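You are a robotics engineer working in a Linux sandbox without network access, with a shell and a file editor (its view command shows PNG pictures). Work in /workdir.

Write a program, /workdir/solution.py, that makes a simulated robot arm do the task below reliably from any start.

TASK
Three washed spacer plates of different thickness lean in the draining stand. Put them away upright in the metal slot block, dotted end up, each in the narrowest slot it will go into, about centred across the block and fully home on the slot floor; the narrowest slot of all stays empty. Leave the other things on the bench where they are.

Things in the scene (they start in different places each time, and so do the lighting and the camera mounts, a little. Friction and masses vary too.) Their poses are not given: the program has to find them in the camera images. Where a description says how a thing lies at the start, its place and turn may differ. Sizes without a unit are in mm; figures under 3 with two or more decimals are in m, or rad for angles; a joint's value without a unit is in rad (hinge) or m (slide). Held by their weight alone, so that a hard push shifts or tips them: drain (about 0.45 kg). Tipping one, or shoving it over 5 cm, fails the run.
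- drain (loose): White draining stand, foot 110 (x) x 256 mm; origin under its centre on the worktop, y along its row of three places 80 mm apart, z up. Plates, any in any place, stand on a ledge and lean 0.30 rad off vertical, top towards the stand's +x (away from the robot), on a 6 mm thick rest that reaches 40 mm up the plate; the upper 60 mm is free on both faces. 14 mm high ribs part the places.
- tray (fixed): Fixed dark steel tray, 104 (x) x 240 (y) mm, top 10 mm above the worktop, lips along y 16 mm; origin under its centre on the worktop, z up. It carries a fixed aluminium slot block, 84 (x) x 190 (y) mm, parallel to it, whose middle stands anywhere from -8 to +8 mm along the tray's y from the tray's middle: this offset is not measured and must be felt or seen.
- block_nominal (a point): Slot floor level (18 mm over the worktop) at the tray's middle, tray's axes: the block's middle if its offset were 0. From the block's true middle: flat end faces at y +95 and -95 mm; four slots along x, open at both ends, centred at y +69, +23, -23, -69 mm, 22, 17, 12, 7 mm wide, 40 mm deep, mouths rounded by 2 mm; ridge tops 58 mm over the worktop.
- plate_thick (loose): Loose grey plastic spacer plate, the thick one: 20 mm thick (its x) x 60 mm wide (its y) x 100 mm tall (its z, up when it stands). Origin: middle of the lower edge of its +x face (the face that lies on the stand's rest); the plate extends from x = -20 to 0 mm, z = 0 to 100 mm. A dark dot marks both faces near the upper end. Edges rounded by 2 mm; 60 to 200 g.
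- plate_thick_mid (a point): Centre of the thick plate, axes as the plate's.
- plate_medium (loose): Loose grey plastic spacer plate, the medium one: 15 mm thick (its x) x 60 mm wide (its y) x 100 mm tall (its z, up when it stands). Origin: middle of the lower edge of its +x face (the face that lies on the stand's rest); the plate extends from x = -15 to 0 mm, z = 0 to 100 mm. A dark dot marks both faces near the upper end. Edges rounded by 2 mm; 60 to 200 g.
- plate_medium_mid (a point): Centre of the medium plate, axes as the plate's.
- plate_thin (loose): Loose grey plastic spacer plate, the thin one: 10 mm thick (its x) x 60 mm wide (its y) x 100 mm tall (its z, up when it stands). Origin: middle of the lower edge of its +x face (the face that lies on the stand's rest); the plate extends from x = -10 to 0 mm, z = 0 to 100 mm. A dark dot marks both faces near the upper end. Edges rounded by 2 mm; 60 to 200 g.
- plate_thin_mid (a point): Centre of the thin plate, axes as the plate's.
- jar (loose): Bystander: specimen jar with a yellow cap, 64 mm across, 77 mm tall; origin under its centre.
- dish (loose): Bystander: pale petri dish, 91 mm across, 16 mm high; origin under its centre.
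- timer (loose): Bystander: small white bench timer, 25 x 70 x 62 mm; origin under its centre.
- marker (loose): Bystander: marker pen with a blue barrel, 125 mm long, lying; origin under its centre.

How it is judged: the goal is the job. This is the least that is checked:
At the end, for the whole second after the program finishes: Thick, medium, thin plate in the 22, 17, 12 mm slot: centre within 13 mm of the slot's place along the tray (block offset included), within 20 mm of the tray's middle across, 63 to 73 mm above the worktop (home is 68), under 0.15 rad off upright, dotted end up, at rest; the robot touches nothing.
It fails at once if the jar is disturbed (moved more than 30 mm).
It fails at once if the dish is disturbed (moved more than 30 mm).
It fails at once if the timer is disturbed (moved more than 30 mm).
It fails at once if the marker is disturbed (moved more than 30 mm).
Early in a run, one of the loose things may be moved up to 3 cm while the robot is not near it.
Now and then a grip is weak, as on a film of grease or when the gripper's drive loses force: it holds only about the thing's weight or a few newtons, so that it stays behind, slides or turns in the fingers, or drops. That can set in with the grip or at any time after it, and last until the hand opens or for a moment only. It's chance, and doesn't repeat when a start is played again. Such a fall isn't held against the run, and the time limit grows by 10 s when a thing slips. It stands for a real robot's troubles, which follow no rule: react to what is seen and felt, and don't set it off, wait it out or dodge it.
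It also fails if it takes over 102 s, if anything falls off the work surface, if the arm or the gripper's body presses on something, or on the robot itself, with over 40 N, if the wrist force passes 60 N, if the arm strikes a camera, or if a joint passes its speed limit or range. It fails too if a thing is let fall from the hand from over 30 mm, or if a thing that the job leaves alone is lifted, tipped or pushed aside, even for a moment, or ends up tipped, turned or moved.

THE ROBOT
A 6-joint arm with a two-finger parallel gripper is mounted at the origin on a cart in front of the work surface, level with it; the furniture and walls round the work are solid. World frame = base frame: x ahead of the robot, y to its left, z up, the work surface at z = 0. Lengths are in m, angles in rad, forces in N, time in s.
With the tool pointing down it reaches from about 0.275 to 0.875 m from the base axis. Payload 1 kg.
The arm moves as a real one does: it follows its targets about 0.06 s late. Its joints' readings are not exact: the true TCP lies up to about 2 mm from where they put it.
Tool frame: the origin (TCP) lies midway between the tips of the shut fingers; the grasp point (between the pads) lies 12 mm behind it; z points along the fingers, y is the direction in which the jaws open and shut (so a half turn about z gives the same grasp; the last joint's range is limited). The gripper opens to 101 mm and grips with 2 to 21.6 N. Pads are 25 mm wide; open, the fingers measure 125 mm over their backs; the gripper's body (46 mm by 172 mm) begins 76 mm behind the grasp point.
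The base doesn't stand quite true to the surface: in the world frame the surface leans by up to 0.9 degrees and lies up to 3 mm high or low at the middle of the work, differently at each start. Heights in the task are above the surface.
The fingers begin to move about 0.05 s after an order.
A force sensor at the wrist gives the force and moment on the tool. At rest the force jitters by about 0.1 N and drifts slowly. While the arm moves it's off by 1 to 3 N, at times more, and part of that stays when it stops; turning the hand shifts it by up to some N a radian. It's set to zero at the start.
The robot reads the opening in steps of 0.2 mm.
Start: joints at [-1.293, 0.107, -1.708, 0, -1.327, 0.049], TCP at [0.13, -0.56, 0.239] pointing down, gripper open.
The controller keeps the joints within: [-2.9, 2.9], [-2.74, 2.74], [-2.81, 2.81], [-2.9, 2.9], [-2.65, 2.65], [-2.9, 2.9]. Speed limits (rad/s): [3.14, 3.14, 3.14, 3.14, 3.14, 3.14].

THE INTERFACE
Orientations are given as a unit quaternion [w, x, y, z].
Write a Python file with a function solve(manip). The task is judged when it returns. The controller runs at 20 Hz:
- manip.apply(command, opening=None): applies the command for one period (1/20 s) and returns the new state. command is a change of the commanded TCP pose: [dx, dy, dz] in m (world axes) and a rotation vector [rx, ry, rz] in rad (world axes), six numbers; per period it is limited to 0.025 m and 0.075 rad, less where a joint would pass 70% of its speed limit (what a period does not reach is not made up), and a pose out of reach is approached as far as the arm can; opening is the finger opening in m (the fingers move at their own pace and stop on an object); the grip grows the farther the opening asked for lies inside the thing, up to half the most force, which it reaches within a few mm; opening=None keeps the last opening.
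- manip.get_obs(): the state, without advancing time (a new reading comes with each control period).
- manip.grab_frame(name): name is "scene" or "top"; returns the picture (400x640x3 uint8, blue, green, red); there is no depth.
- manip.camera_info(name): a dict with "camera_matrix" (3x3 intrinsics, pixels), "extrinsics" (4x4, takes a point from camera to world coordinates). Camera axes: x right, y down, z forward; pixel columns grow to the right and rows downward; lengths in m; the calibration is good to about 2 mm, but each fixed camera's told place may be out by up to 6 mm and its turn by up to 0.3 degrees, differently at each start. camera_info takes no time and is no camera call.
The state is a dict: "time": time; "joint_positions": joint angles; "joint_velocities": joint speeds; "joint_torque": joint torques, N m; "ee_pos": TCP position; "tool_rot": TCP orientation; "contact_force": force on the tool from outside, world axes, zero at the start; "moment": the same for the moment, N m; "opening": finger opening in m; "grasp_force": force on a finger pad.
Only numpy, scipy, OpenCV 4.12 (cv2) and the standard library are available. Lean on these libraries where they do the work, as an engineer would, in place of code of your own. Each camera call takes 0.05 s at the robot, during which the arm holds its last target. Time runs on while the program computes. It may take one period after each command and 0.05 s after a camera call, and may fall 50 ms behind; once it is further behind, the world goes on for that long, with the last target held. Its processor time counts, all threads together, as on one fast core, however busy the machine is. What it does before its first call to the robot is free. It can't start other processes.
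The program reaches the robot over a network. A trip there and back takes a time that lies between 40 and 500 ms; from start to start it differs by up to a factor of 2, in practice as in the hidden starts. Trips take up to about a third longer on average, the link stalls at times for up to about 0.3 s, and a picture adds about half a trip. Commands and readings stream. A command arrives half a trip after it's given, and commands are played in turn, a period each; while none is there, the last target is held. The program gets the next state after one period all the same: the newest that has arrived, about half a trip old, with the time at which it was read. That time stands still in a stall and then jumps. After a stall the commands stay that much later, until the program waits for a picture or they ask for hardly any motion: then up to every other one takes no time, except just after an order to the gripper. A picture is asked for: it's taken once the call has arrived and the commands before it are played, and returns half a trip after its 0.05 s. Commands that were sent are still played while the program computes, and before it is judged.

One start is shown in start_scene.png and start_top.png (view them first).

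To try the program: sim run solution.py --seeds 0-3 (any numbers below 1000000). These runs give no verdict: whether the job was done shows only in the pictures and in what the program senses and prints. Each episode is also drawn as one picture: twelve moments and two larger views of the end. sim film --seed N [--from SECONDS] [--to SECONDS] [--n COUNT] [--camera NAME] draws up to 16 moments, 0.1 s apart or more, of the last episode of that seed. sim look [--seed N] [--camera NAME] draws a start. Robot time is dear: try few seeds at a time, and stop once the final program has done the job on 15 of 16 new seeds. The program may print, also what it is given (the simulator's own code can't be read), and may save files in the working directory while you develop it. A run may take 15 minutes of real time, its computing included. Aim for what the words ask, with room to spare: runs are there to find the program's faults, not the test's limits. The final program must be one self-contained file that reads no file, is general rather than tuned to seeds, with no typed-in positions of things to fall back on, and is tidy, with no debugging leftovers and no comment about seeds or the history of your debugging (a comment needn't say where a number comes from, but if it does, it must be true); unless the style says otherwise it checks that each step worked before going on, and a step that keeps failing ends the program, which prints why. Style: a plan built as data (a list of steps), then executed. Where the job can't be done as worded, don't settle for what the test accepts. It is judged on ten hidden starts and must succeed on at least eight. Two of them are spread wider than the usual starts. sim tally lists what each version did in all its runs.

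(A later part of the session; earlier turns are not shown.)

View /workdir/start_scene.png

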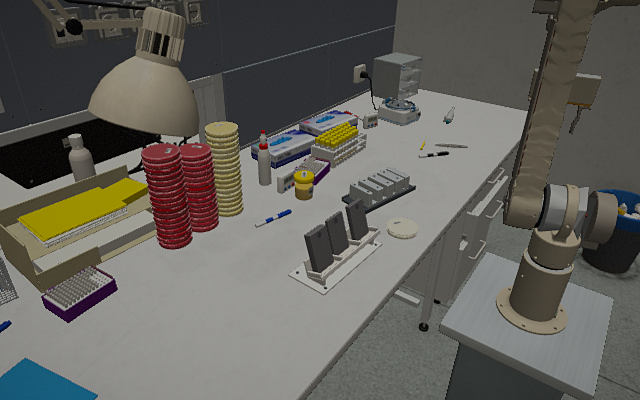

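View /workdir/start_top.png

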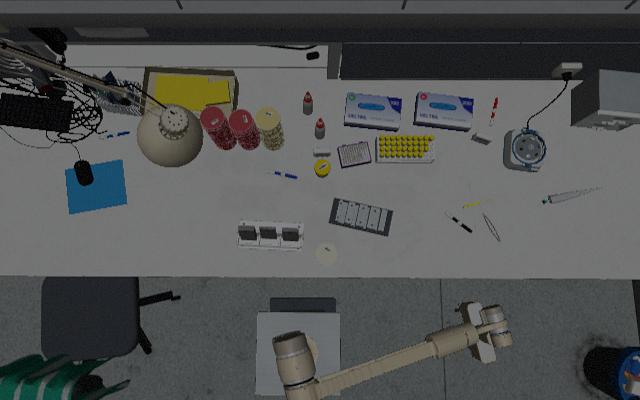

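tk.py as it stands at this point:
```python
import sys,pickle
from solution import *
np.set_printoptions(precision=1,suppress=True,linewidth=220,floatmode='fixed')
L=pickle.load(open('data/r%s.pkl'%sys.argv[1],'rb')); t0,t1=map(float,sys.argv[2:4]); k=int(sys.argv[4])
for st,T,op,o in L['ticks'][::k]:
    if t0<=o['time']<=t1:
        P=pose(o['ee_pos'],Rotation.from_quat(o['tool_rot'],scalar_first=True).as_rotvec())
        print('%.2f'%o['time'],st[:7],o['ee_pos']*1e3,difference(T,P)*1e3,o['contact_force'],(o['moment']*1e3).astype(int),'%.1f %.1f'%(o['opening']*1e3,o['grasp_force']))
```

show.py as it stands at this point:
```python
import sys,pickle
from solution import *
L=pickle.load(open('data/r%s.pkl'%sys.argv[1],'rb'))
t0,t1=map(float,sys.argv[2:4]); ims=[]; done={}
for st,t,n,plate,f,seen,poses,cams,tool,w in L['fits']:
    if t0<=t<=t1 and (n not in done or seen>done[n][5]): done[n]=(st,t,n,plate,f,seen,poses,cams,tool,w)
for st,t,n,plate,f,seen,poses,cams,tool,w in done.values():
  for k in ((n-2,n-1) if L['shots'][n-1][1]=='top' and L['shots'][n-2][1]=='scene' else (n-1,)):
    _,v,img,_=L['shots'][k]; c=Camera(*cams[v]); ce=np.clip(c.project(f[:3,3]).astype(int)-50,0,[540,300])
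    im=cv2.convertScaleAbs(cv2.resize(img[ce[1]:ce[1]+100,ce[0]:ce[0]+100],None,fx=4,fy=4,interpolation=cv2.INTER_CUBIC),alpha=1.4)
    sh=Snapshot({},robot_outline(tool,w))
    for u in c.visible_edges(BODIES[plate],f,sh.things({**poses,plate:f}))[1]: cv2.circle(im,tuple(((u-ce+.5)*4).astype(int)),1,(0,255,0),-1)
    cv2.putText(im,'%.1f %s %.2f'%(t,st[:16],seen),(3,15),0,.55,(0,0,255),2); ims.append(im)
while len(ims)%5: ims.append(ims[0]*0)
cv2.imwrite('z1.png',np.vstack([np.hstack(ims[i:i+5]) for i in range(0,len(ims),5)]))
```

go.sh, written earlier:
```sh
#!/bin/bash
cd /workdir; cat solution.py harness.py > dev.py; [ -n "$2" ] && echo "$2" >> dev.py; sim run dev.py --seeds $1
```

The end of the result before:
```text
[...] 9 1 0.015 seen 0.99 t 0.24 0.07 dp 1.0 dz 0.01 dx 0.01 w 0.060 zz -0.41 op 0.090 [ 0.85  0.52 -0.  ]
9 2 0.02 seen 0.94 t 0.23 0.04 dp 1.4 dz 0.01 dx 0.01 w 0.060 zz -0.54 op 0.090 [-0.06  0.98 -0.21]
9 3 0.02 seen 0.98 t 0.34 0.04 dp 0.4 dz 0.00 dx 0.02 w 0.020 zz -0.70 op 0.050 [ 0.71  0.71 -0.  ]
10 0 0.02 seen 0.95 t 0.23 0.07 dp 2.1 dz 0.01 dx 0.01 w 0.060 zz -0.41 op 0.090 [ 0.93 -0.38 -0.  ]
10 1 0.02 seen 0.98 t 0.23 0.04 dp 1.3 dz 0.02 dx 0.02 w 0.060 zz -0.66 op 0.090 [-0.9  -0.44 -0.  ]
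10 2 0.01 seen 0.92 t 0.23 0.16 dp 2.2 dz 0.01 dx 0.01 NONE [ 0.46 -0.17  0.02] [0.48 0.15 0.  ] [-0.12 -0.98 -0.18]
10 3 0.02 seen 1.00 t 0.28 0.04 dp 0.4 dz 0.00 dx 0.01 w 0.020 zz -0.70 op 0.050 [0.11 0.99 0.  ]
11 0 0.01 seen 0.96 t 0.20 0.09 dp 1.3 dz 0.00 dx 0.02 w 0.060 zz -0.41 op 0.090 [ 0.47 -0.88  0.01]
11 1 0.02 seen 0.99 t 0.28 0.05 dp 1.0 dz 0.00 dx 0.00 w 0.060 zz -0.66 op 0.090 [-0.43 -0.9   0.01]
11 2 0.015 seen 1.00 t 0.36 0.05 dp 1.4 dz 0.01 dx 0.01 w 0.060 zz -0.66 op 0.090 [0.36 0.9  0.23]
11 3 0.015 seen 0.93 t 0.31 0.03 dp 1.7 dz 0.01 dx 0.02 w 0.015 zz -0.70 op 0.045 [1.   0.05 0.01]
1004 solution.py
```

```bash
cd /workdir; cat > drop.py <<'E'
# test only: drop the k-th plate part-way through its carry
_ap=Spy.apply; ST=dict(n=0,done=False)
def apply(s,c,o=None):
    h=int(abs(s.m.camera_info('top')['extrinsics'][0,3])*1e6)
    name='carry the %d mm plate'%(20,15,10)[h%3]
    if CUR[0]==name and not ST['done']:
        ST['n']+=1
        if ST['n']>=28+(h//3)%26:
            o=JOB[0].grip.width+.006
            if JOB[0].arm.state['opening']>JOB[0].grip.width+.003: ST['k']=ST.get('k',0)+1
            if ST.get('k',0)>2: ST['done']=True; o=0.0; print('   DROPPED at',JOB[0].arm.pose[:3,3]*1e3)
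    return _ap(s,c,o)
Spy.apply=apply
E
time ./go.sh 3-6 "$(cat drop.py)" > o1; grep -v "touch axis\|feel the" o1
```

```text
seed 3: ran (75.17 s, 1.3 s of it while the program computed)
  peaks (forces smoothed over 0.04 s; joint_speed as a share of its limit): {'wrist_N': 10.39, 'joint_speed': 0.43}
  printed:
    0.0 survey the bench w 100.8 g 0.0
          press True drag [-1.0  1.0  4.2] 17.9 of 28.0 side [ 1.6 -0.9  0.0] F [-1.4  2.8 11.2] 1.4s
          press True drag [-3.2  0.3  2.0] 10.8 of 28.0 side [-0.0 -0.0  0.4] F [-4.8  1.2  3.4] 0.9s
          press True drag [0.5 2.9 1.3] 9.4 of 28.0 side [ 0.1 -0.0  0.7] F [0.4 5.6 2.2] 0.9s
    12.9 find the 20 mm plate w 0.5 g 0.0
          fit 0.02 0.97 [ 0.2 -0.1 -0.2  0.8 -3.9  1.1]
    13.3 approach the 20 mm plate w 0.5 g 0.0
          fit 0.02 1.00 [-0.0 -0.1 -0.0 -0.7 -1.3  0.5]
    16.8 grasp the 20 mm plate w 50.0 g 0.0
    18.1 lift the 20 mm plate w 19.9 g 10.8
          fit 0.02 1.00 [ 0.0 -0.9  0.1 -5.0 -0.0 -0.0]
          fit 0.02 0.96 [ 0.0 -0.2  0.5 18.3 -0.0 -0.0]
    19.2 carry the 20 mm plate w 19.9 g 10.8
          fit 0.02 0.96 [  0.0  -0.3   0.6 -14.7  -0.0  -0.0]
    23.0 insert the 20 mm plate w 19.9 g 10.8
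          press False drag [-0.3 -0.2  0.1] 10.7 of 12.0 side [ 0.1 -0.3 -0.0] F [ 0.5 -0.3  0.2] 0.7s
          press True drag [-1.2  1.0  5.3] 33.6 of 35.7 side [ 2.2 -1.0  0.0] F [-2.4  1.6 10.1] 1.6s
    26.5 release the 20 mm plate w 19.9 g 10.8
    27.7 check the 20 mm plate w 32.1 g 0.0
          fit 0.02 0.97 [ 0.0 -2.7  0.6 -1.8  1.7 -0.4]
    27.9 find the 15 mm plate w 32.1 g 0.0
          fit 0.015 0.97 [ 0.2 -0.0  0.1 -1.6 -8.5  0.7]
    28.4 approach the 15 mm plate w 32.1 g 0.0
          fit 0.015 0.99 [ 0.0  0.0 -0.1 -0.6 -0.1 -0.2]
    31.3 grasp the 15 mm plate w 45.0 g 0.0
    32.6 lift the 15 mm plate w 14.9 g 10.8
          fit 0.015 0.98 [-0.0 -0.9 -0.1  7.6 -0.0 -0.0]
          fit 0.015 0.98 [ 0.0  0.7  1.3 -1.6 -0.0 -0.0]
    33.7 carry the 15 mm plate w 14.9 g 10.8
          fit 0.015 0.98 [ 0.0 -1.5 -0.7 -2.7 -0.0 -0.0]
    37.5 insert the 15 mm plate w 14.9 g 10.8
          press False drag [ 0.3 -0.2  0.5] 10.9 of 12.0 side [ 0.1 -0.1  0.0] F [ 0.9 -0.4  0.3] 0.7s
          press True drag [-1.3  0.8  5.3] 33.9 of 35.5 side [ 2.0 -1.3  0.0] F [-3.1  2.1  9.9] 1.7s
    41.0 release the 15 mm plate w 14.9 g 10.8
    42.3 check the 15 mm plate w 27.1 g 0.0
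          fit 0.015 0.98 [ 0.0 -2.4  0.7 -2.4  0.2 -0.4]
    42.5 find the 10 mm plate w 27.1 g 0.0
          fit 0.01 0.86 [ 0.3 -0.3 -0.5 -2.1 -7.0  2.3]
    43.0 approach the 10 mm plate w 27.1 g 0.0
          fit 0.01 0.86 [ 0.1  0.0  0.0 -0.5 -0.8 -0.5]
    45.9 grasp the 10 mm plate w 40.0 g 0.0
    47.3 lift the 10 mm plate w 10.0 g 10.8
          fit 0.01 1.00 [ 0.0 -0.5  0.2 -1.9 -0.0 -0.0]
          fit 0.01 0.96 [ 0.0  0.5  0.9  4.9 -0.0 -0.0]
    48.4 carry the 10 mm plate w 10.0 g 10.8
       DROPPED at [503.2 -32.7 213.9]
    50.4 s: could not carry the 10 mm plate: the plate slipped out of the fingers
    50.4 find the 10 mm plate w 5.2 g 0.0
          fit 0.01 0.19 [  4.3  -3.0   2.2  -0.9 -47.4  -3.0]
          fit 0.01 0.26 [-0.6  2.5  0.3  4.7 -2.3  0.5]
          fit 0.01 0.73 [  3.2   1.7   4.1 -14.2   8.9  20.0]
          fit 0.01 0.73 [ 0.1  0.1  0.1  0.4 -0.3 -0.7]
          pose [ 308.6 -317.7   -2.1] x [0.02, 0.0, -1.0] z [-0.33, -0.94, -0.01]
          grasp 0.06 0.09 zz -0.66 [0.5 1.4 0.5] [0.6 1.6 2.5]
    54.0 approach the 10 mm plate w 0.5 g 0.0
    56.9 grasp the 10 mm plate w 90.0 g 0.0
          press False drag [-0.1  0.3  0.2] 12.9 of 13.0 side [ 0.4 -0.4 -0.2] F [-0.4  0.8  0.0] 1.0s
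    59.2 lift the 10 mm plate w 59.9 g 10.8
    59.7 carry the 10 mm plate w 59.9 g 10.8
          fit 0.01 0.80 [-2.1  0.0  7.0  0.0  4.7 -0.0]
    66.7 insert the 10 mm plate w 59.9 g 10.8
          press True drag [ 0.1 -0.5  3.4] 5.5 of 12.0 side [ 0.5 -0.3  0.0] F [-0.5 -0.9  6.1] 0.6s
          press False drag [-0.3  0.6 -0.1] 11.2 of 12.0 side [-0.2 -0.1 -0.0] F [-0.1  0.4  0.2] 0.7s
          press True drag [-0.5  0.4  6.1] 33.5 of 35.1 side [0.5 0.5 0.0] F [-0.5 -0.2  7.2] 1.7s
    72.0 release the 10 mm plate w 59.9 g 10.7
    73.4 check the 10 mm plate w 72.0 g 0.0
          fit 0.01 0.78 [-0.0  0.1  0.7  4.6 -0.2 -0.1]
    73.8 s: all three plates are home.
    log 294920
seed 4: ran (82.33 s, 1.47 s of it while the program computed)
  peaks (forces smoothed over 0.04 s; joint_speed as a share of its limit): {'wrist_N': 9.89, 'joint_speed': 0.46}
  printed:
    0.0 survey the bench w 100.8 g 0.0
          press True drag [-1.1 -0.2  8.8] 10.1 of 28.0 side [ 1.8  0.9 -0.0] F [-2.5 -1.1 10.3] 1.0s
          press True drag [-3.2  0.1  2.2] 17.8 of 28.0 side [0.0 0.0 0.5] F [-5.7  0.8  3.0] 1.5s
          press True drag [ 0.2  3.5 -1.5] 12.7 of 28.0 side [-0.2  0.0  0.3] F [-0.4  4.8 -2.4] 1.2s
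    13.6 find the 20 mm plate w 0.5 g 0.0
          fit 0.02 0.96 [ 0.3  0.0 -0.0 -0.0 -4.5 -0.1]
    14.1 approach the 20 mm plate w 0.5 g 0.0
          fit 0.02 1.00 [-0.2 -0.2  0.1  0.3 -0.2  0.2]
    17.1 grasp the 20 mm plate w 50.0 g 0.0
    18.6 lift the 20 mm plate w 20.1 g 10.7
          fit 0.02 0.65 [-0.0 -0.9 -0.6  2.8 -0.0  0.0]
          fit 0.02 0.65 [ 0.0 -0.7  5.0 44.9  0.0 -0.0]
          fit 0.02 0.45 [ 0.0  1.8 -3.0  5.9 -0.0  0.0]
          fit 0.02 0.60 [ 0.0 -0.2  5.0 -5.9 -0.0  0.0]
          fit 0.02 0.65 [  0.0   0.3   4.9 -18.0  -0.0   0.0]
          fit 0.02 0.85 [-0.0 -0.9  0.4 26.1 -0.0  0.0]
    19.9 carry the 20 mm plate w 20.1 g 10.7
          fit 0.02 0.97 [ -0.0   3.1  -0.6 -28.2  -0.0  -0.0]
    23.7 insert the 20 mm plate w 20.1 g 10.7
          press False drag [-0.3 -0.5  0.1] 11.4 of 12.0 side [ 0.5  0.3 -0.0] F [-0.2 -0.6  0.6] 0.9s
          press True drag [-1.0 -0.3  5.4] 32.9 of 35.5 side [ 0.8  0.5 -0.0] F [-1.1  0.1  9.7] 1.8s
    27.5 release the 20 mm plate w 19.9 g 10.8
    28.7 check the 20 mm plate w 32.1 g 0.0
          fit 0.02 0.99 [ 0.0 -1.6  0.4  1.8  1.0  0.1]
    29.0 find the 15 mm plate w 32.1 g 0.0
          fit 0.015 0.99 [-0.4  0.1  0.4 -3.2 -1.2 -1.7]
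    29.5 approach the 15 mm plate w 32.1 g 0.0
          fit 0.015 0.99 [-0.1 -0.1 -0.0 -1.5  0.9  0.2]
    32.2 grasp the 15 mm plate w 45.0 g 0.0
    33.6 lift the 15 mm plate w 14.9 g 10.8
          fit 0.015 1.00 [-0.0 -2.7 -1.7 -5.0  0.0 -0.0]
          fit 0.015 1.00 [-0.0 -0.9 -0.2 11.5  0.0 -0.0]
    35.0 carry the 15 mm plate w 14.9 g 10.8
          fit 0.015 0.94 [-0.0  4.0  1.0  6.7  0.0 -0.0]
    38.6 insert the 15 mm plate w 14.9 g 10.8
          press False drag [-0.0 -0.4  0.5] 11.2 of 12.0 side [ 0.5  0.4 -0.0] F [-0.3 -0.5  0.8] 0.9s
          press True drag [-1.0 -0.6  5.3] 33.1 of 35.5 side [ 1.4 -0.2  0.0] F [-1.9 -0.3  9.2] 1.8s
    42.5 release the 15 mm plate w 14.9 g 10.8
    43.7 check the 15 mm plate w 27.1 g 0.0
          fit 0.015 0.95 [ 0.0 -0.6  1.5 11.2  4.7  0.2]
    44.0 find the 10 mm plate w 27.1 g 0.0
          fit 0.01 0.90 [-0.1 -0.2  0.2  0.0 -0.6 -0.4]
    44.4 approach the 10 mm plate w 27.1 g 0.0
          fit 0.01 0.90 [ 0.0 -0.0  0.1 -1.1  1.2  0.6]
    46.9 grasp the 10 mm plate w 40.0 g 0.0
    48.4 lift the 10 mm plate w 9.9 g 10.8
          fit 0.01 1.00 [-0.0 -2.4 -1.1 -7.8  0.0 -0.0]
          fit 0.01 1.00 [-0.0 -0.3  0.5 11.2  0.0 -0.0]
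    49.6 carry the 10 mm plate w 9.9 g 10.8
       DROPPED at [485.7  81.4 226.6]
    52.3 s: could not carry the 10 mm plate: the plate slipped out of the fingers
    52.3 find the 10 mm plate w 4.3 g 0.0
          fit 0.01 0.17 [  5.5   0.3   1.6   8.1 -24.5  -6.4]
          fit 0.01 0.24 [ 1.4 -2.1 -2.2  0.2 15.2 -1.9]
          fit 0.01 0.96 [ -1.5   2.1   1.4 -12.3  -3.5   5.7]
          fit 0.01 0.97 [-0.0  0.0  0.0 -0.6  0.5  0.6]
          pose [583.5  -3.4   7.8] x [-0.01, -0.01, -1.0] z [0.59, 0.81, -0.01]
          grasp 0.06 0.09 zz -0.66 [0.4 1.6 0.6] [1.0 1.1 2.2]
    56.2 approach the 10 mm plate w 0.5 g 0.0
    60.9 grasp the 10 mm plate w 90.0 g 0.0
          press False drag [-0.3  0.6  0.7] 12.8 of 13.0 side [ 0.3 -0.0 -0.1] F [-0.5  1.5  2.0] 1.1s
    64.5 s: could not grasp the 10 mm plate: the fingers closed to 90.0 mm
    64.5 find the 10 mm plate w 90.0 g 0.0
          fit 0.01 0.97 [ 0.0 -0.1 -0.0  0.2  0.5 -0.3]
          grasp 0.06 0.09 zz -0.66 [0.4 1.6 0.6] [1.0 1.1 2.2]
    65.0 approach the 10 mm plate w 90.0 g 0.0
    67.8 grasp the 10 mm plate w 90.0 g 0.0
          press False drag [ 0.5 -0.5  0.3] 12.9 of 13.0 side [ 0.3 -0.0 -0.1] F [ 1.5 -0.1  1.4] 1.1s
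    70.2 lift the 10 mm plate w 59.9 g 11.2
    71.0 carry the 10 mm plate w 59.9 g 10.8
          fit 0.01 0.98 [-0.4 -0.0  7.2 -0.0 -9.0 -0.0]
    75.6 insert the 10 mm plate w 59.9 g 10.8
          press False drag [ 0.1 -0.3 -0.1] 11.5 of 12.0 side [ 1.0 -0.0  0.0] F [ 0.1 -1.0  0.7] 0.8s
          press True drag [-0.0 -0.7  6.3] 31.7 of 35.5 side [ 0.7  1.2 -0.0] F [-0.1 -0.5  8.6] 1.8s
    79.4 release the 10 mm plate w 59.9 g 10.7
    80.6 check the 10 mm plate w 72.0 g 0.0
          fit 0.01 1.00 [ 0.0 -0.8  0.3 20.1  4.7  0.8]
    80.9 s: all three plates are home.
    log 336461
seed 5: ran (60.35 s, 1.7 s of it while the program computed)
  peaks (forces smoothed over 0.04 s; joint_speed as a share of its limit): {'wrist_N': 8.78, 'joint_speed': 0.3}
  printed:
    0.0 survey the bench w 100.8 g 0.0
          press True drag [-1.0  0.2  3.3] 16.2 of 28.0 side [ 1.5 -1.1 -0.0] F [-0.5  0.3  5.8] 1.4s
          press True drag [-3.4  0.3  1.7] 10.0 of 28.0 side [-0.0 -0.0  0.2] F [-5.6  0.9  4.2] 1.1s
          press True drag [0.8 4.3 0.8] 12.2 of 28.0 side [-0.3  0.1  0.3] F [1.4 6.1 0.9] 1.3s
    14.3 find the 20 mm plate w 0.5 g 0.0
          fit 0.02 0.95 [-0.0 -0.0  0.1 -0.1 -3.4  1.4]
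    14.8 approach the 20 mm plate w 0.5 g 0.0
          fit 0.02 0.99 [-0.0 -0.1 -0.1 -0.7  0.5  0.3]
    18.0 grasp the 20 mm plate w 50.0 g 0.0
    19.3 lift the 20 mm plate w 20.1 g 10.7
          fit 0.02 1.00 [-0.0 -0.1 -0.0 -0.7  0.0  0.0]
          fit 0.02 0.97 [ 0.0 -0.1  0.3 -4.8  0.0  0.0]
    20.6 carry the 20 mm plate w 20.1 g 10.7
          fit 0.02 0.98 [ 0.0 -0.1  0.5  5.4 -0.0 -0.0]
    24.3 insert the 20 mm plate w 20.1 g 10.7
          press False drag [-0.7  0.5 -0.3] 10.8 of 12.0 side [-0.2 -0.0 -0.0] F [-0.7  0.4  0.5] 0.9s
          press True drag [-1.4  1.4  4.6] 33.9 of 35.5 side [ 2.1 -0.7  0.0] F [-0.9  1.5  8.2] 2.1s
    28.4 release the 20 mm plate w 19.9 g 10.8
    29.6 check the 20 mm plate w 32.1 g 0.0
          fit 0.02 0.93 [ 0.0 -2.0  0.4  8.6  1.4 -0.1]
    29.9 find the 15 mm plate w 32.1 g 0.0
          fit 0.015 0.91 [ 0.1  0.2 -0.2  1.2 -4.0 -0.5]
    30.5 approach the 15 mm plate w 32.1 g 0.0
          fit 0.015 0.95 [-0.1 -0.0  0.0 -0.3  0.8 -0.1]
    33.4 grasp the 15 mm plate w 45.0 g 0.0
    34.8 lift the 15 mm plate w 15.0 g 10.7
          fit 0.015 0.93 [ 0.0  0.3  0.5  0.3 -0.0 -0.0]
          fit 0.015 0.96 [ -0.0  -0.8  -1.7 -29.9   0.0  -0.0]
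    36.0 carry the 15 mm plate w 14.9 g 10.8
          fit 0.015 1.00 [ 0.0  0.6  1.1  9.3  0.0 -0.0]
    39.8 insert the 15 mm plate w 14.9 g 10.8
          press False drag [-0.0 -0.6 -0.4] 11.0 of 12.0 side [ 0.7 -0.3  0.0] F [0.4 0.0 0.0] 0.9s
          press True drag [-1.3  0.6  5.7] 33.5 of 35.5 side [ 0.9 -0.6 -0.0] F [-2.1  1.1  8.9] 1.9s
    43.8 release the 15 mm plate w 14.9 g 10.8
    45.0 check the 15 mm plate w 27.1 g 0.0
          fit 0.015 0.93 [ 0.0 -1.7  0.5  2.7  0.5 -0.4]
    45.3 find the 10 mm plate w 27.1 g 0.0
          fit 0.01 0.96 [ 1.3 -0.1  0.3  0.5 -0.7  1.0]
    45.8 approach the 10 mm plate w 27.1 g 0.0
          fit 0.01 0.98 [-0.0  0.0 -0.1 -0.2  1.1  0.1]
    48.6 grasp the 10 mm plate w 40.0 g 0.0
    50.1 lift the 10 mm plate w 10.0 g 10.8
          fit 0.01 0.98 [-0.0  0.2  0.4 -1.2  0.0 -0.0]
          fit 0.01 0.98 [-0.0  0.1 -0.0 -4.3  0.0 -0.0]
    51.3 carry the 10 mm plate w 10.0 g 10.8
       DROPPED at [518.3 -15.2 215.5]
    53.4 s: could not carry the 10 mm plate: the plate slipped out of the fingers
    53.4 find the 10 mm plate w 2.1 g 0.0
          fit 0.01 0.14 [  2.9   1.8   2.8  -0.2 -35.3 -11.0]
          fit 0.01 0.23 [-1.0  6.8  0.4 10.2 -2.5 -1.2]
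          fit 0.01 0.96 [  0.1  -0.9  -1.6  -3.6   9.9 -13.4]
          fit 0.01 0.96 [0.0 0.0 0.1 0.1 0.2 0.1]
          pose [ 410.0 -136.9   10.3] x [-0.26, 0.17, -0.95] z [-0.49, -0.87, -0.02]
    57.0 s: could not find the 10 mm plate: it lies so that no grasp can bring it home
    57.0 find the 10 mm plate w 0.5 g 0.0
          fit 0.01 0.96 [ 0.0  0.0 -0.1 -0.1 -0.6 -1.8]
    57.7 s: could not find the 10 mm plate: it lies so that no grasp can bring it home
    57.7 find the 10 mm plate w 0.5 g 0.0
          fit 0.01 0.98 [-0.0  0.0 -0.0 -1.7  0.7  0.7]
    58.2 s: could not find the 10 mm plate: it lies so that no grasp can bring it home
    58.2 find the 10 mm plate w 0.5 g 0.0
          fit 0.01 0.97 [ 0.1  0.1 -0.1  0.7 -0.3 -0.3]
    58.9 s: could not find the 10 mm plate: it lies so that no grasp can bring it home
    Giving up: this step has failed 4 times.
    log 295154
seed 6: ran (84.97 s, 2.59 s of it while the program computed)
  peaks (forces smoothed over 0.04 s; joint_speed as a share of its limit): {'wrist_N': 15.6, 'joint_speed': 0.43}
  printed:
    0.0 survey the bench w 100.8 g 0.0
          press True drag [-1.4 -0.1  5.0] 11.3 of 28.0 side [ 1.8  0.6 -0.0] F [-2.6  1.2 10.8] 1.4s
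          press True drag [-3.4  0.6  2.4] 8.2 of 28.0 side [-0.0 -0.2  0.2] F [-6.5  0.9  4.6] 1.2s
          press True drag [ 0.4  3.0 -1.4] 14.9 of 28.0 side [ 0.3 -0.0  0.6] F [ 0.6  5.0 -2.2] 1.5s
    14.2 find the 20 mm plate w 0.5 g 0.0
          fit 0.02 0.99 [ 0.2 -0.0 -0.3  0.2 -1.7  0.2]
    15.1 approach the 20 mm plate w 0.5 g 0.0
          fit 0.02 0.98 [-0.2 -0.2  0.2  0.4  0.1  0.1]
    18.6 grasp the 20 mm plate w 50.0 g 0.0
    20.1 lift the 20 mm plate w 20.1 g 10.8
          fit 0.02 1.00 [ 0.0  0.8  0.6  7.6 -0.0  0.0]
          fit 0.02 0.97 [ 0.0 -0.5 -0.0 -1.6 -0.0  0.0]
    21.7 carry the 20 mm plate w 19.9 g 10.8
          fit 0.02 0.95 [ -0.0   1.4   0.3 -12.1   0.0  -0.0]
    26.0 insert the 20 mm plate w 19.9 g 10.8
          press False drag [0.2 0.2 0.3] 12.9 of 12.0 side [0.4 0.2 0.0] F [-0.3  0.7  0.1] 1.1s
          press True drag [-1.3  0.1  3.8] 31.5 of 35.5 side [1.2 0.0 0.0] F [-1.9 -0.9  7.0] 2.1s
    30.4 release the 20 mm plate w 19.9 g 10.8
    31.7 check the 20 mm plate w 32.1 g 0.0
          fit 0.02 0.91 [ 0.0 -0.4  1.1  7.3  2.3  0.2]
    32.1 find the 15 mm plate w 32.1 g 0.0
          fit 0.015 0.96 [-0.1  0.1  0.0  0.5  1.7 -0.5]
    32.7 approach the 15 mm plate w 32.1 g 0.0
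          fit 0.015 0.95 [-0.1 -0.1 -0.0 -0.1  0.8 -0.2]
    35.8 grasp the 15 mm plate w 45.0 g 0.0
    37.3 lift the 15 mm plate w 15.0 g 10.7
          fit 0.015 1.00 [ 0.0  1.5  0.4 -3.4 -0.0 -0.0]
          fit 0.015 1.00 [-0.0 -0.4  0.1  0.7  0.0 -0.0]
    38.7 carry the 15 mm plate w 15.0 g 10.7
          fit 0.015 1.00 [-0.0  0.9 -0.0  1.1  0.0 -0.0]
    43.2 insert the 15 mm plate w 15.0 g 10.7
          press False drag [ 0.2  0.2 -0.0] 10.7 of 12.0 side [1.6 0.6 0.0] F [1.6 0.3 0.8] 1.1s
          press True drag [-1.0  0.3  4.2] 32.8 of 35.5 side [ 0.2 -0.3 -0.0] F [-2.8  0.4  7.9] 2.1s
    47.7 release the 15 mm plate w 14.9 g 10.8
    49.0 check the 15 mm plate w 27.1 g 0.0
          fit 0.015 1.00 [-0.0 -0.7  1.0  6.7  0.3 -0.7]
    49.6 find the 10 mm plate w 27.1 g 0.0
          fit 0.01 0.93 [-0.1  0.1  0.2 -1.8  0.5 -0.7]
    50.2 approach the 10 mm plate w 27.1 g 0.0
          fit 0.01 0.92 [-0.1 -0.1 -0.1 -0.3  1.0  0.2]
    53.4 grasp the 10 mm plate w 40.0 g 0.0
    54.9 lift the 10 mm plate w 9.9 g 10.8
          fit 0.01 1.00 [-0.0  0.1 -0.1 -3.3  0.0 -0.0]
          fit 0.01 1.00 [-0.0  0.1 -0.8 -2.9  0.0 -0.0]
    56.5 carry the 10 mm plate w 9.9 g 10.8
       DROPPED at [ 569.8 -125.0  225.8]
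    58.7 s: could not carry the 10 mm plate: the plate slipped out of the fingers
    58.7 find the 10 mm plate w 2.1 g 0.0
          fit 0.01 0.11 [  3.1  -1.8   1.8  -7.9 -26.0   0.2]
          fit 0.01 0.27 [ 1.9  2.7  0.9 17.2  4.5  3.4]
          fit 0.01 0.48 [ -0.4   0.1  -0.1 -24.6  34.9   2.6]
          fit 0.01 0.52 [ 0.0  0.4 -0.2 -4.1  1.2 -2.8]
          fit 0.01 0.48 [ -0.2   0.9  -2.0 -17.7  34.2 -13.9]
          fit 0.01 0.49 [ 0.1  0.0  0.6 -6.3  0.3 -0.1]
          fit 0.01 0.46 [ -3.3  -2.3   3.9  67.1 -17.2   0.3]
          fit 0.01 0.50 [-0.5 -0.8  0.0  5.1  0.2  9.2]
          fit 0.01 0.95 [-0.9 -4.7  2.5 23.2 -4.6 -1.8]
          fit 0.01 0.93 [-0.0 -0.2  0.1  0.1  0.3 -1.1]
          pose [491.2  22.7  33.4] x [0.91, 0.42, -0.01] z [-0.42, 0.91, -0.01]
          grasp 0.01 0.04 zz -0.70 [0.9 1.0 2.3] [0.2 1.9 0.2]
    62.8 approach the 10 mm plate w 0.5 g 0.0
    68.1 grasp the 10 mm plate w 40.0 g 0.0
          press True drag [-1.8  1.6  2.3] 7.8 of 13.0 side [1.1 0.2 0.3] F [-3.9  3.9  5.2] 0.9s
    71.6 lift the 10 mm plate w 9.9 g 10.8
          fit 0.01 0.60 [ -0.0   3.3  -0.5 -11.5  -0.0   0.0]
          fit 0.01 0.50 [-0.0 -0.7 -1.1 -5.2 -0.0  0.0]
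          fit 0.01 0.30 [-0.0  1.1 -1.1 -7.9 -0.0  0.0]
          fit 0.01 0.75 [ -0.0  -4.0  -1.6 -28.7  -0.0   0.0]
          fit 0.01 0.70 [  0.0  -4.6  -0.9 -25.8  -0.0  -0.0]
          fit 0.01 0.95 [  0.0  -1.7  -0.2 -31.1  -0.0  -0.0]
    73.1 carry the 10 mm plate w 9.9 g 10.8
          fit 0.01 0.19 [ -0.0   1.3   5.5 -66.8   0.0  -0.0]
          fit 0.01 0.87 [ -0.0   4.0   4.3 -59.2   0.0  -0.0]
          fit 0.01 0.87 [-0.0 -0.5  7.4  4.3  0.0 -0.0]
          fit 0.01 0.87 [-0.0  1.6  5.3  4.5  0.0 -0.0]
          fit 0.01 0.87 [-0.0  1.6  9.5  5.0  0.0 -0.0]
    77.1 insert the 10 mm plate w 9.9 g 10.8
          press False drag [-0.2 -0.1  0.6] 13.1 of 12.0 side [-0.7 -0.0 -0.0] F [-0.8 -0.4  0.9] 1.0s
          press True drag [0.8 0.3 4.4] 31.6 of 35.5 side [ 0.1 -0.0  0.0] F [1.9 0.2 6.8] 2.1s
    81.8 release the 10 mm plate w 9.9 g 10.8
    83.2 check the 10 mm plate w 22.0 g 0.0
          fit 0.01 0.98 [-0.0  0.7  1.2 11.1  1.8  0.3]
    83.5 s: all three plates are home.
    log 321290
seed 3 drawn, picture: /workdir/pics/film_24_3.png
seed 4 drawn, picture: /workdir/pics/film_24_4.png
seed 5 drawn, picture: /workdir/pics/film_24_5.png
seed 6 drawn, picture: /workdir/pics/film_24_6.png
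4 run

real	2m10.996s
user	0m0.065s
sys	0m0.053s
```

View /workdir/pics/film_24_5.png

View /workdir/pics/film_24_6.png

```bash
cd /workdir; python3 tk.py 336461 61.5 64.6 2; python3 show.py 294920 53 74; cp z1.png z2.png; python3 show.py 321290 60 84; python3 - <<'E'
import cv2,numpy as np
cv2.imwrite('z1.png',np.vstack([cv2.imread('z2.png'),cv2.imread('z1.png')]))
E
sim tally | tail -8
```

View /workdir/z1.png

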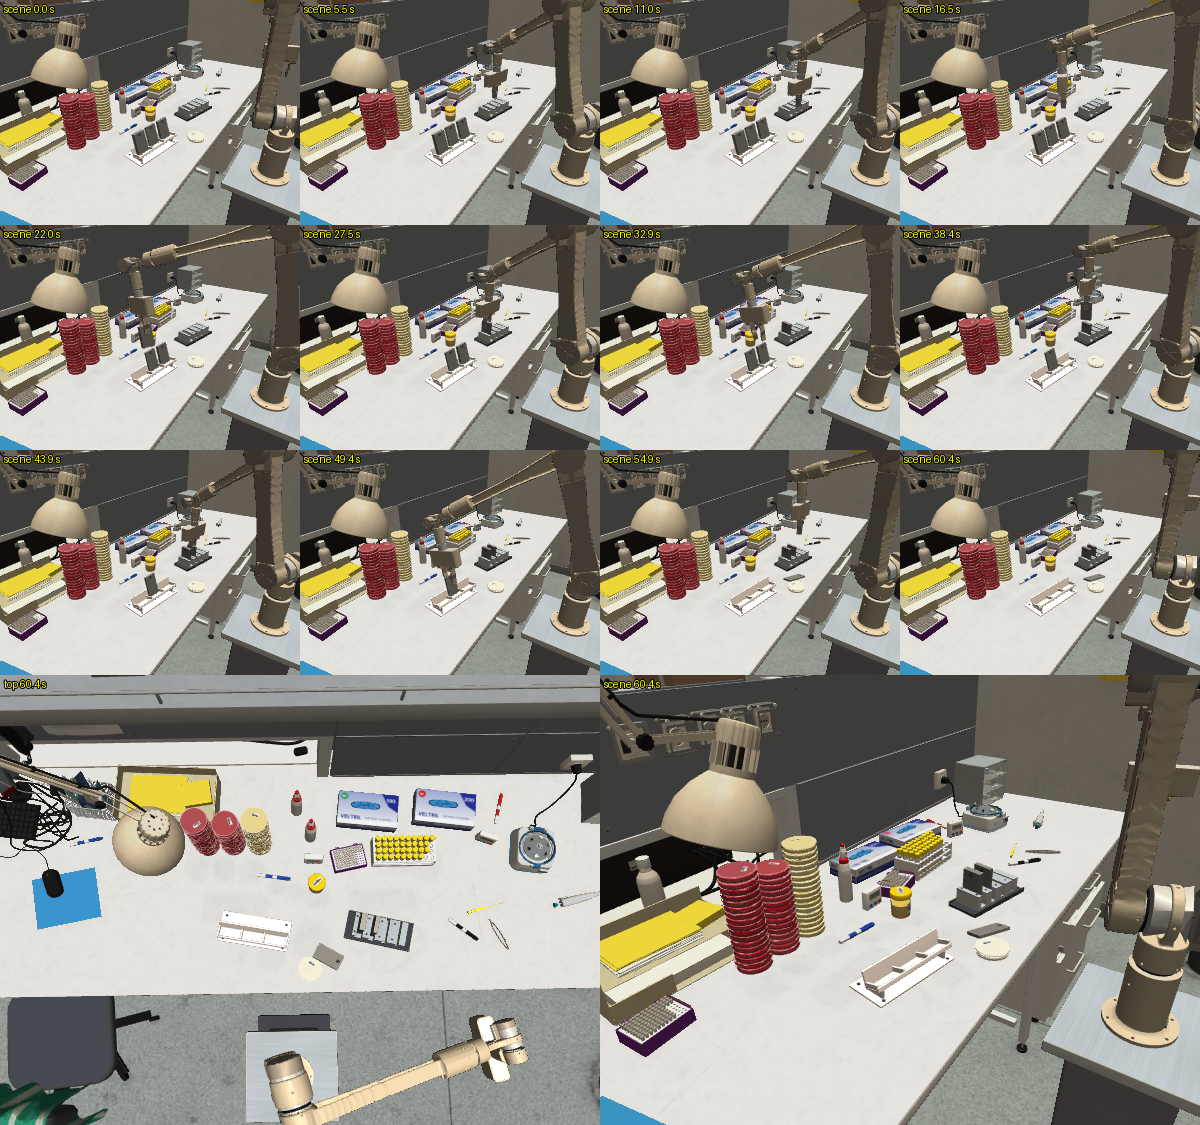

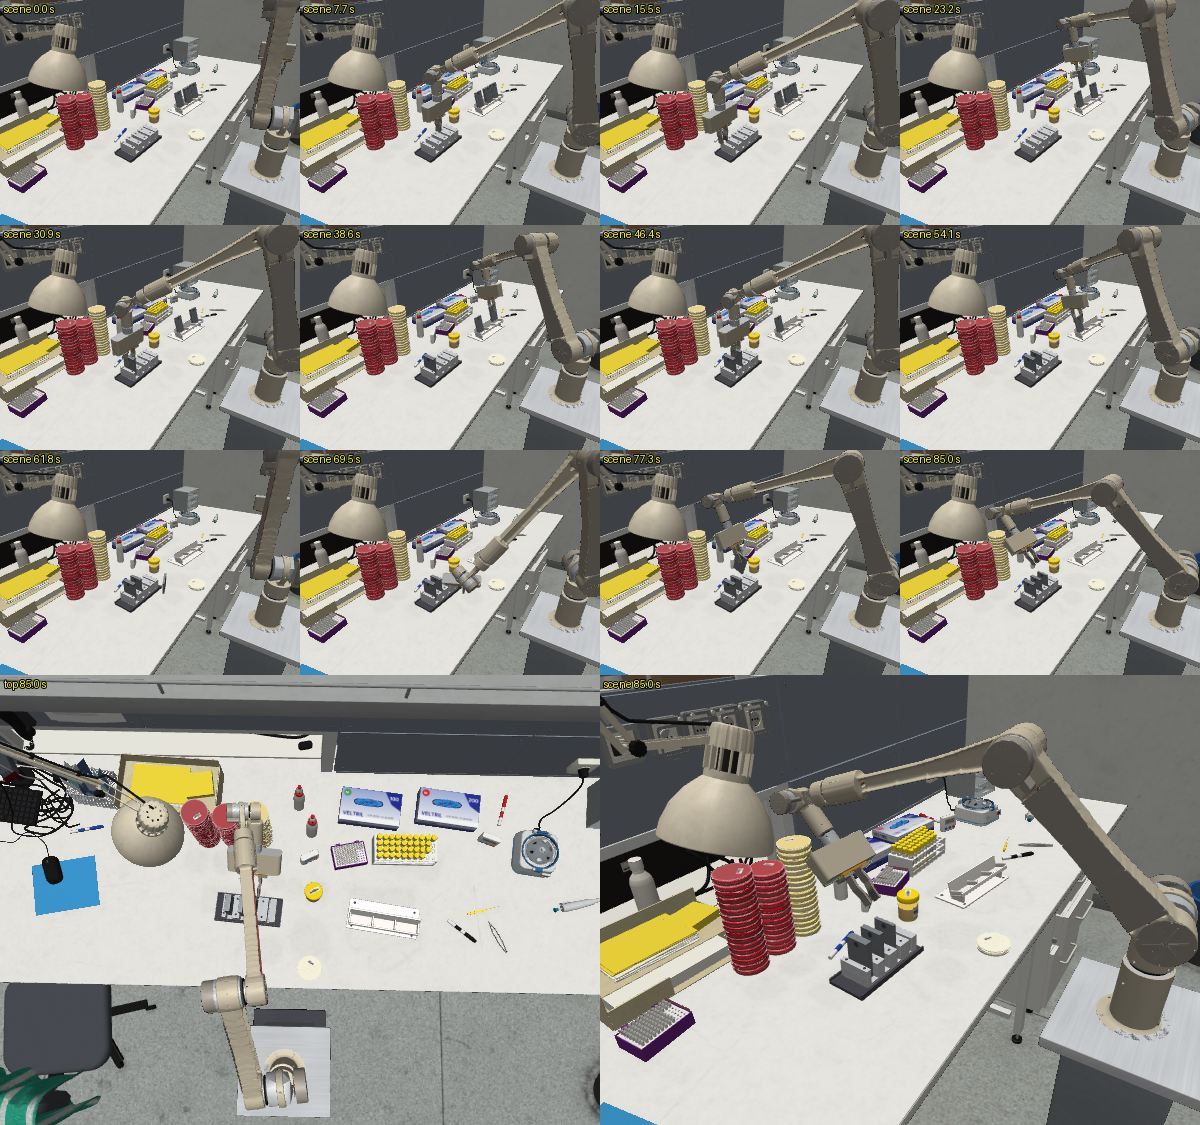

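```text
61.52 grasp t [597.6  17.6  21.6] [-0.5  0.9  2.2 -1.4  2.5  0.5] [ 1.0 -2.0 -1.4] [ 367 -278   25] 90.0 0.0
61.62 grasp t [596.2  15.2  18.6] [-1.9 -1.4 -0.8 -1.4  2.0  0.5] [ 1.0 -0.6 -0.2] [ 360 -293   27] 90.0 0.0
61.71 grasp t [597.3  16.0  19.4] [-0.7 -0.6  0.0 -0.6 -1.1  2.0] [2.4 0.0 0.5] [ 375 -311   27] 90.0 0.0
61.83 grasp t [597.5  15.9  19.9] [-0.5 -0.8  0.5 -0.6 -1.8  1.7] [ 1.4 -0.2 -0.2] [ 361 -299   38] 90.0 0.0
61.92 grasp t [597.3  16.1  19.6] [-0.7 -0.5  0.2 -0.5 -1.2  1.9] [ 1.2  0.1 -0.4] [ 389 -303   29] 90.0 0.0
62.02 grasp t [597.6  16.2  20.0] [ 0.6  1.0  2.5 -0.5 -2.0  2.2] [ 0.8  0.2 -0.4] [ 376 -291   24] 90.0 0.0
62.12 grasp t [598.0  16.2  19.2] [ 1.8  2.2  3.4  0.3 -4.1  3.1] [ 1.6  0.5 -0.2] [ 377 -297   25] 90.0 0.0
62.23 grasp t [596.6  14.9  17.1] [ 0.7  1.2  1.8  0.1 -3.3  3.2] [ 0.7 -0.6 -0.5] [ 368 -294   23] 90.0 0.0
62.33 grasp t [595.6  13.9  16.0] [ 0.6  1.4  2.3 -0.2 -1.9  2.5] [ 0.9 -0.0 -0.3] [ 367 -284   15] 90.0 0.0
62.42 grasp t [595.8  13.4  15.5] [ 1.7  2.1  3.6  0.0 -4.0  3.3] [ 1.2  0.3 -0.1] [ 356 -287   19] 90.0 0.0
62.52 grasp t [594.1  11.5  13.1] [ 0.1  0.6  1.5 -0.3 -2.1  2.3] [ 1.2 -0.1 -0.8] [ 361 -283   35] 90.0 0.0
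62.62 grasp t [593.0  10.7  11.6] [ 0.0  1.1  1.9 -0.7 -0.2  1.9] [ 0.9  0.3 -0.4] [ 377 -291   12] 90.0 0.0
62.72 grasp t [593.3  10.2  11.2] [ 1.4  2.0  3.4 -0.4 -2.7  2.8] [1.0 0.5 0.2] [ 369 -286   14] 90.0 0.0
62.82 grasp t [592.8   9.1   9.8] [ 0.8  0.9  2.0  0.3 -2.7  2.5] [1.7 2.1 2.5] [ 460 -132 -116] 90.0 1.1
62.91 grasp t [592.8   9.0   9.7] [ 0.9  0.8  1.9  0.2 -3.2  3.3] [2.2 2.0 3.3] [ 451  -63 -127] 90.0 1.7
62.98 grasp t [592.4   9.3   9.8] [ 0.4  1.1  2.0  0.9 -3.0  2.4] [0.7 1.4 2.0] [ 503  -51 -184] 88.3 0.7
63.12 grasp t [589.1   9.8   9.2] [-2.9  1.6  1.4  0.2  6.1  1.9] [0.5 4.7 6.2] [ 676  546 -620] 75.5 3.1
63.23 grasp t [593.4   7.0   9.8] [ 1.5 -1.3  2.0 -2.9 -4.7  6.1] [2.3 1.5 4.6] [225  15   8] 86.8 2.2
63.33 grasp t [594.4   6.2   9.9] [ 2.5 -2.1  2.1 -3.9 -7.7  6.1] [3.6 0.7 5.0] [ 138 -132  110] 89.5 2.5
63.42 grasp t [594.5   6.1   9.9] [ 0.9 -4.6 -1.2 -3.9 -7.8  5.6] [3.5 1.1 4.8] [ 161 -125   89] 90.0 2.5
63.52 grasp t [594.5   6.2  10.1] [ -3.8 -10.8  -9.8  -4.7  -6.7   4.3] [ 3.0 -0.3  3.7] [  70 -263  222] 90.0 1.5
63.62 grasp t [591.8   9.9  11.2] [-12.5 -15.4 -20.1  -2.9   6.1  -3.5] [-0.2 -0.7 -1.2] [ 358 -280   21] 90.0 0.0
63.70 grasp t [595.2  17.0  17.9] [-14.6 -15.9 -24.0  -2.5   8.3  -1.0] [-0.1  0.2 -1.0] [ 425 -306    4] 90.0 0.0
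63.83 grasp t [607.8  29.3  37.3] [ -5.3  -8.1 -16.6  -1.4  -2.9   2.4] [ 2.4  0.4 -0.1] [ 353 -313   46] 90.0 0.0
63.91 grasp t [611.4  35.6  46.0] [ -2.1  -2.4 -22.5  -0.3  -2.1   3.2] [1.4 0.9 1.3] [ 393 -313   18] 90.0 0.0
64.03 grasp t [611.6  38.2  59.9] [ -1.9   0.3 -28.1  -1.1   2.6   3.2] [ 0.0 -0.2 -1.2] [ 415 -312   15] 90.0 0.0
64.12 grasp t [611.8  37.6  78.4] [ -1.7  -0.3 -31.7  -1.3   2.2   1.9] [-0.3  1.6 -1.1] [ 388 -304   22] 90.0 0.0
64.20 grasp t [612.2  38.2  95.3] [ -1.3   0.2 -36.0  -0.7   0.4   2.5] [ 1.9  0.5 -1.4] [ 390 -297   18] 90.0 0.0
64.33 grasp t [613.4  38.0 124.8] [ -0.1   0.1 -23.4  -0.3  -3.5   2.3] [1.9 0.9 0.8] [ 350 -281   27] 90.0 0.0
64.42 grasp t [613.6  38.2 144.4] [  0.1   0.2 -13.7   0.2  -4.8   2.4] [ 3.0  0.4 -0.7] [ 351 -274   15] 90.0 0.0
version 1, probe.py: 1 runs, on seeds 0; peak wrist force 0 N, highest fall 0 mm, largest shift of a thing to be left alone 0 mm
version 2, probe.py: 11 runs, on seeds 1-11; peak wrist force 0 N, highest fall 0 mm, largest shift of a thing to be left alone 0 mm
version 3, probe.py: 1 runs, on seeds 1; peak wrist force 10 N, highest fall 0 mm, largest shift of a thing to be left alone 0 mm
version 4, dev.py: 2 runs, on seeds 0-1; peak wrist force 11 N, highest fall 104 mm, largest shift of a thing to be left alone 0 mm
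version 5, dev.py: 1 runs, on seeds 0; peak wrist force 10 N, highest fall 0 mm, largest shift of a thing to be left alone 0 mm
version 6, dev.py: 4 runs, on seeds 2-5; peak wrist force 12 N, highest fall 0 mm, largest shift of a thing to be left alone 1 mm
version 7, dev.py: 4 runs, on seeds 3-6; peak wrist force 16 N, highest fall 117 mm, largest shift of a thing to be left alone 3 mm
The program as it stands hasn't run.
```

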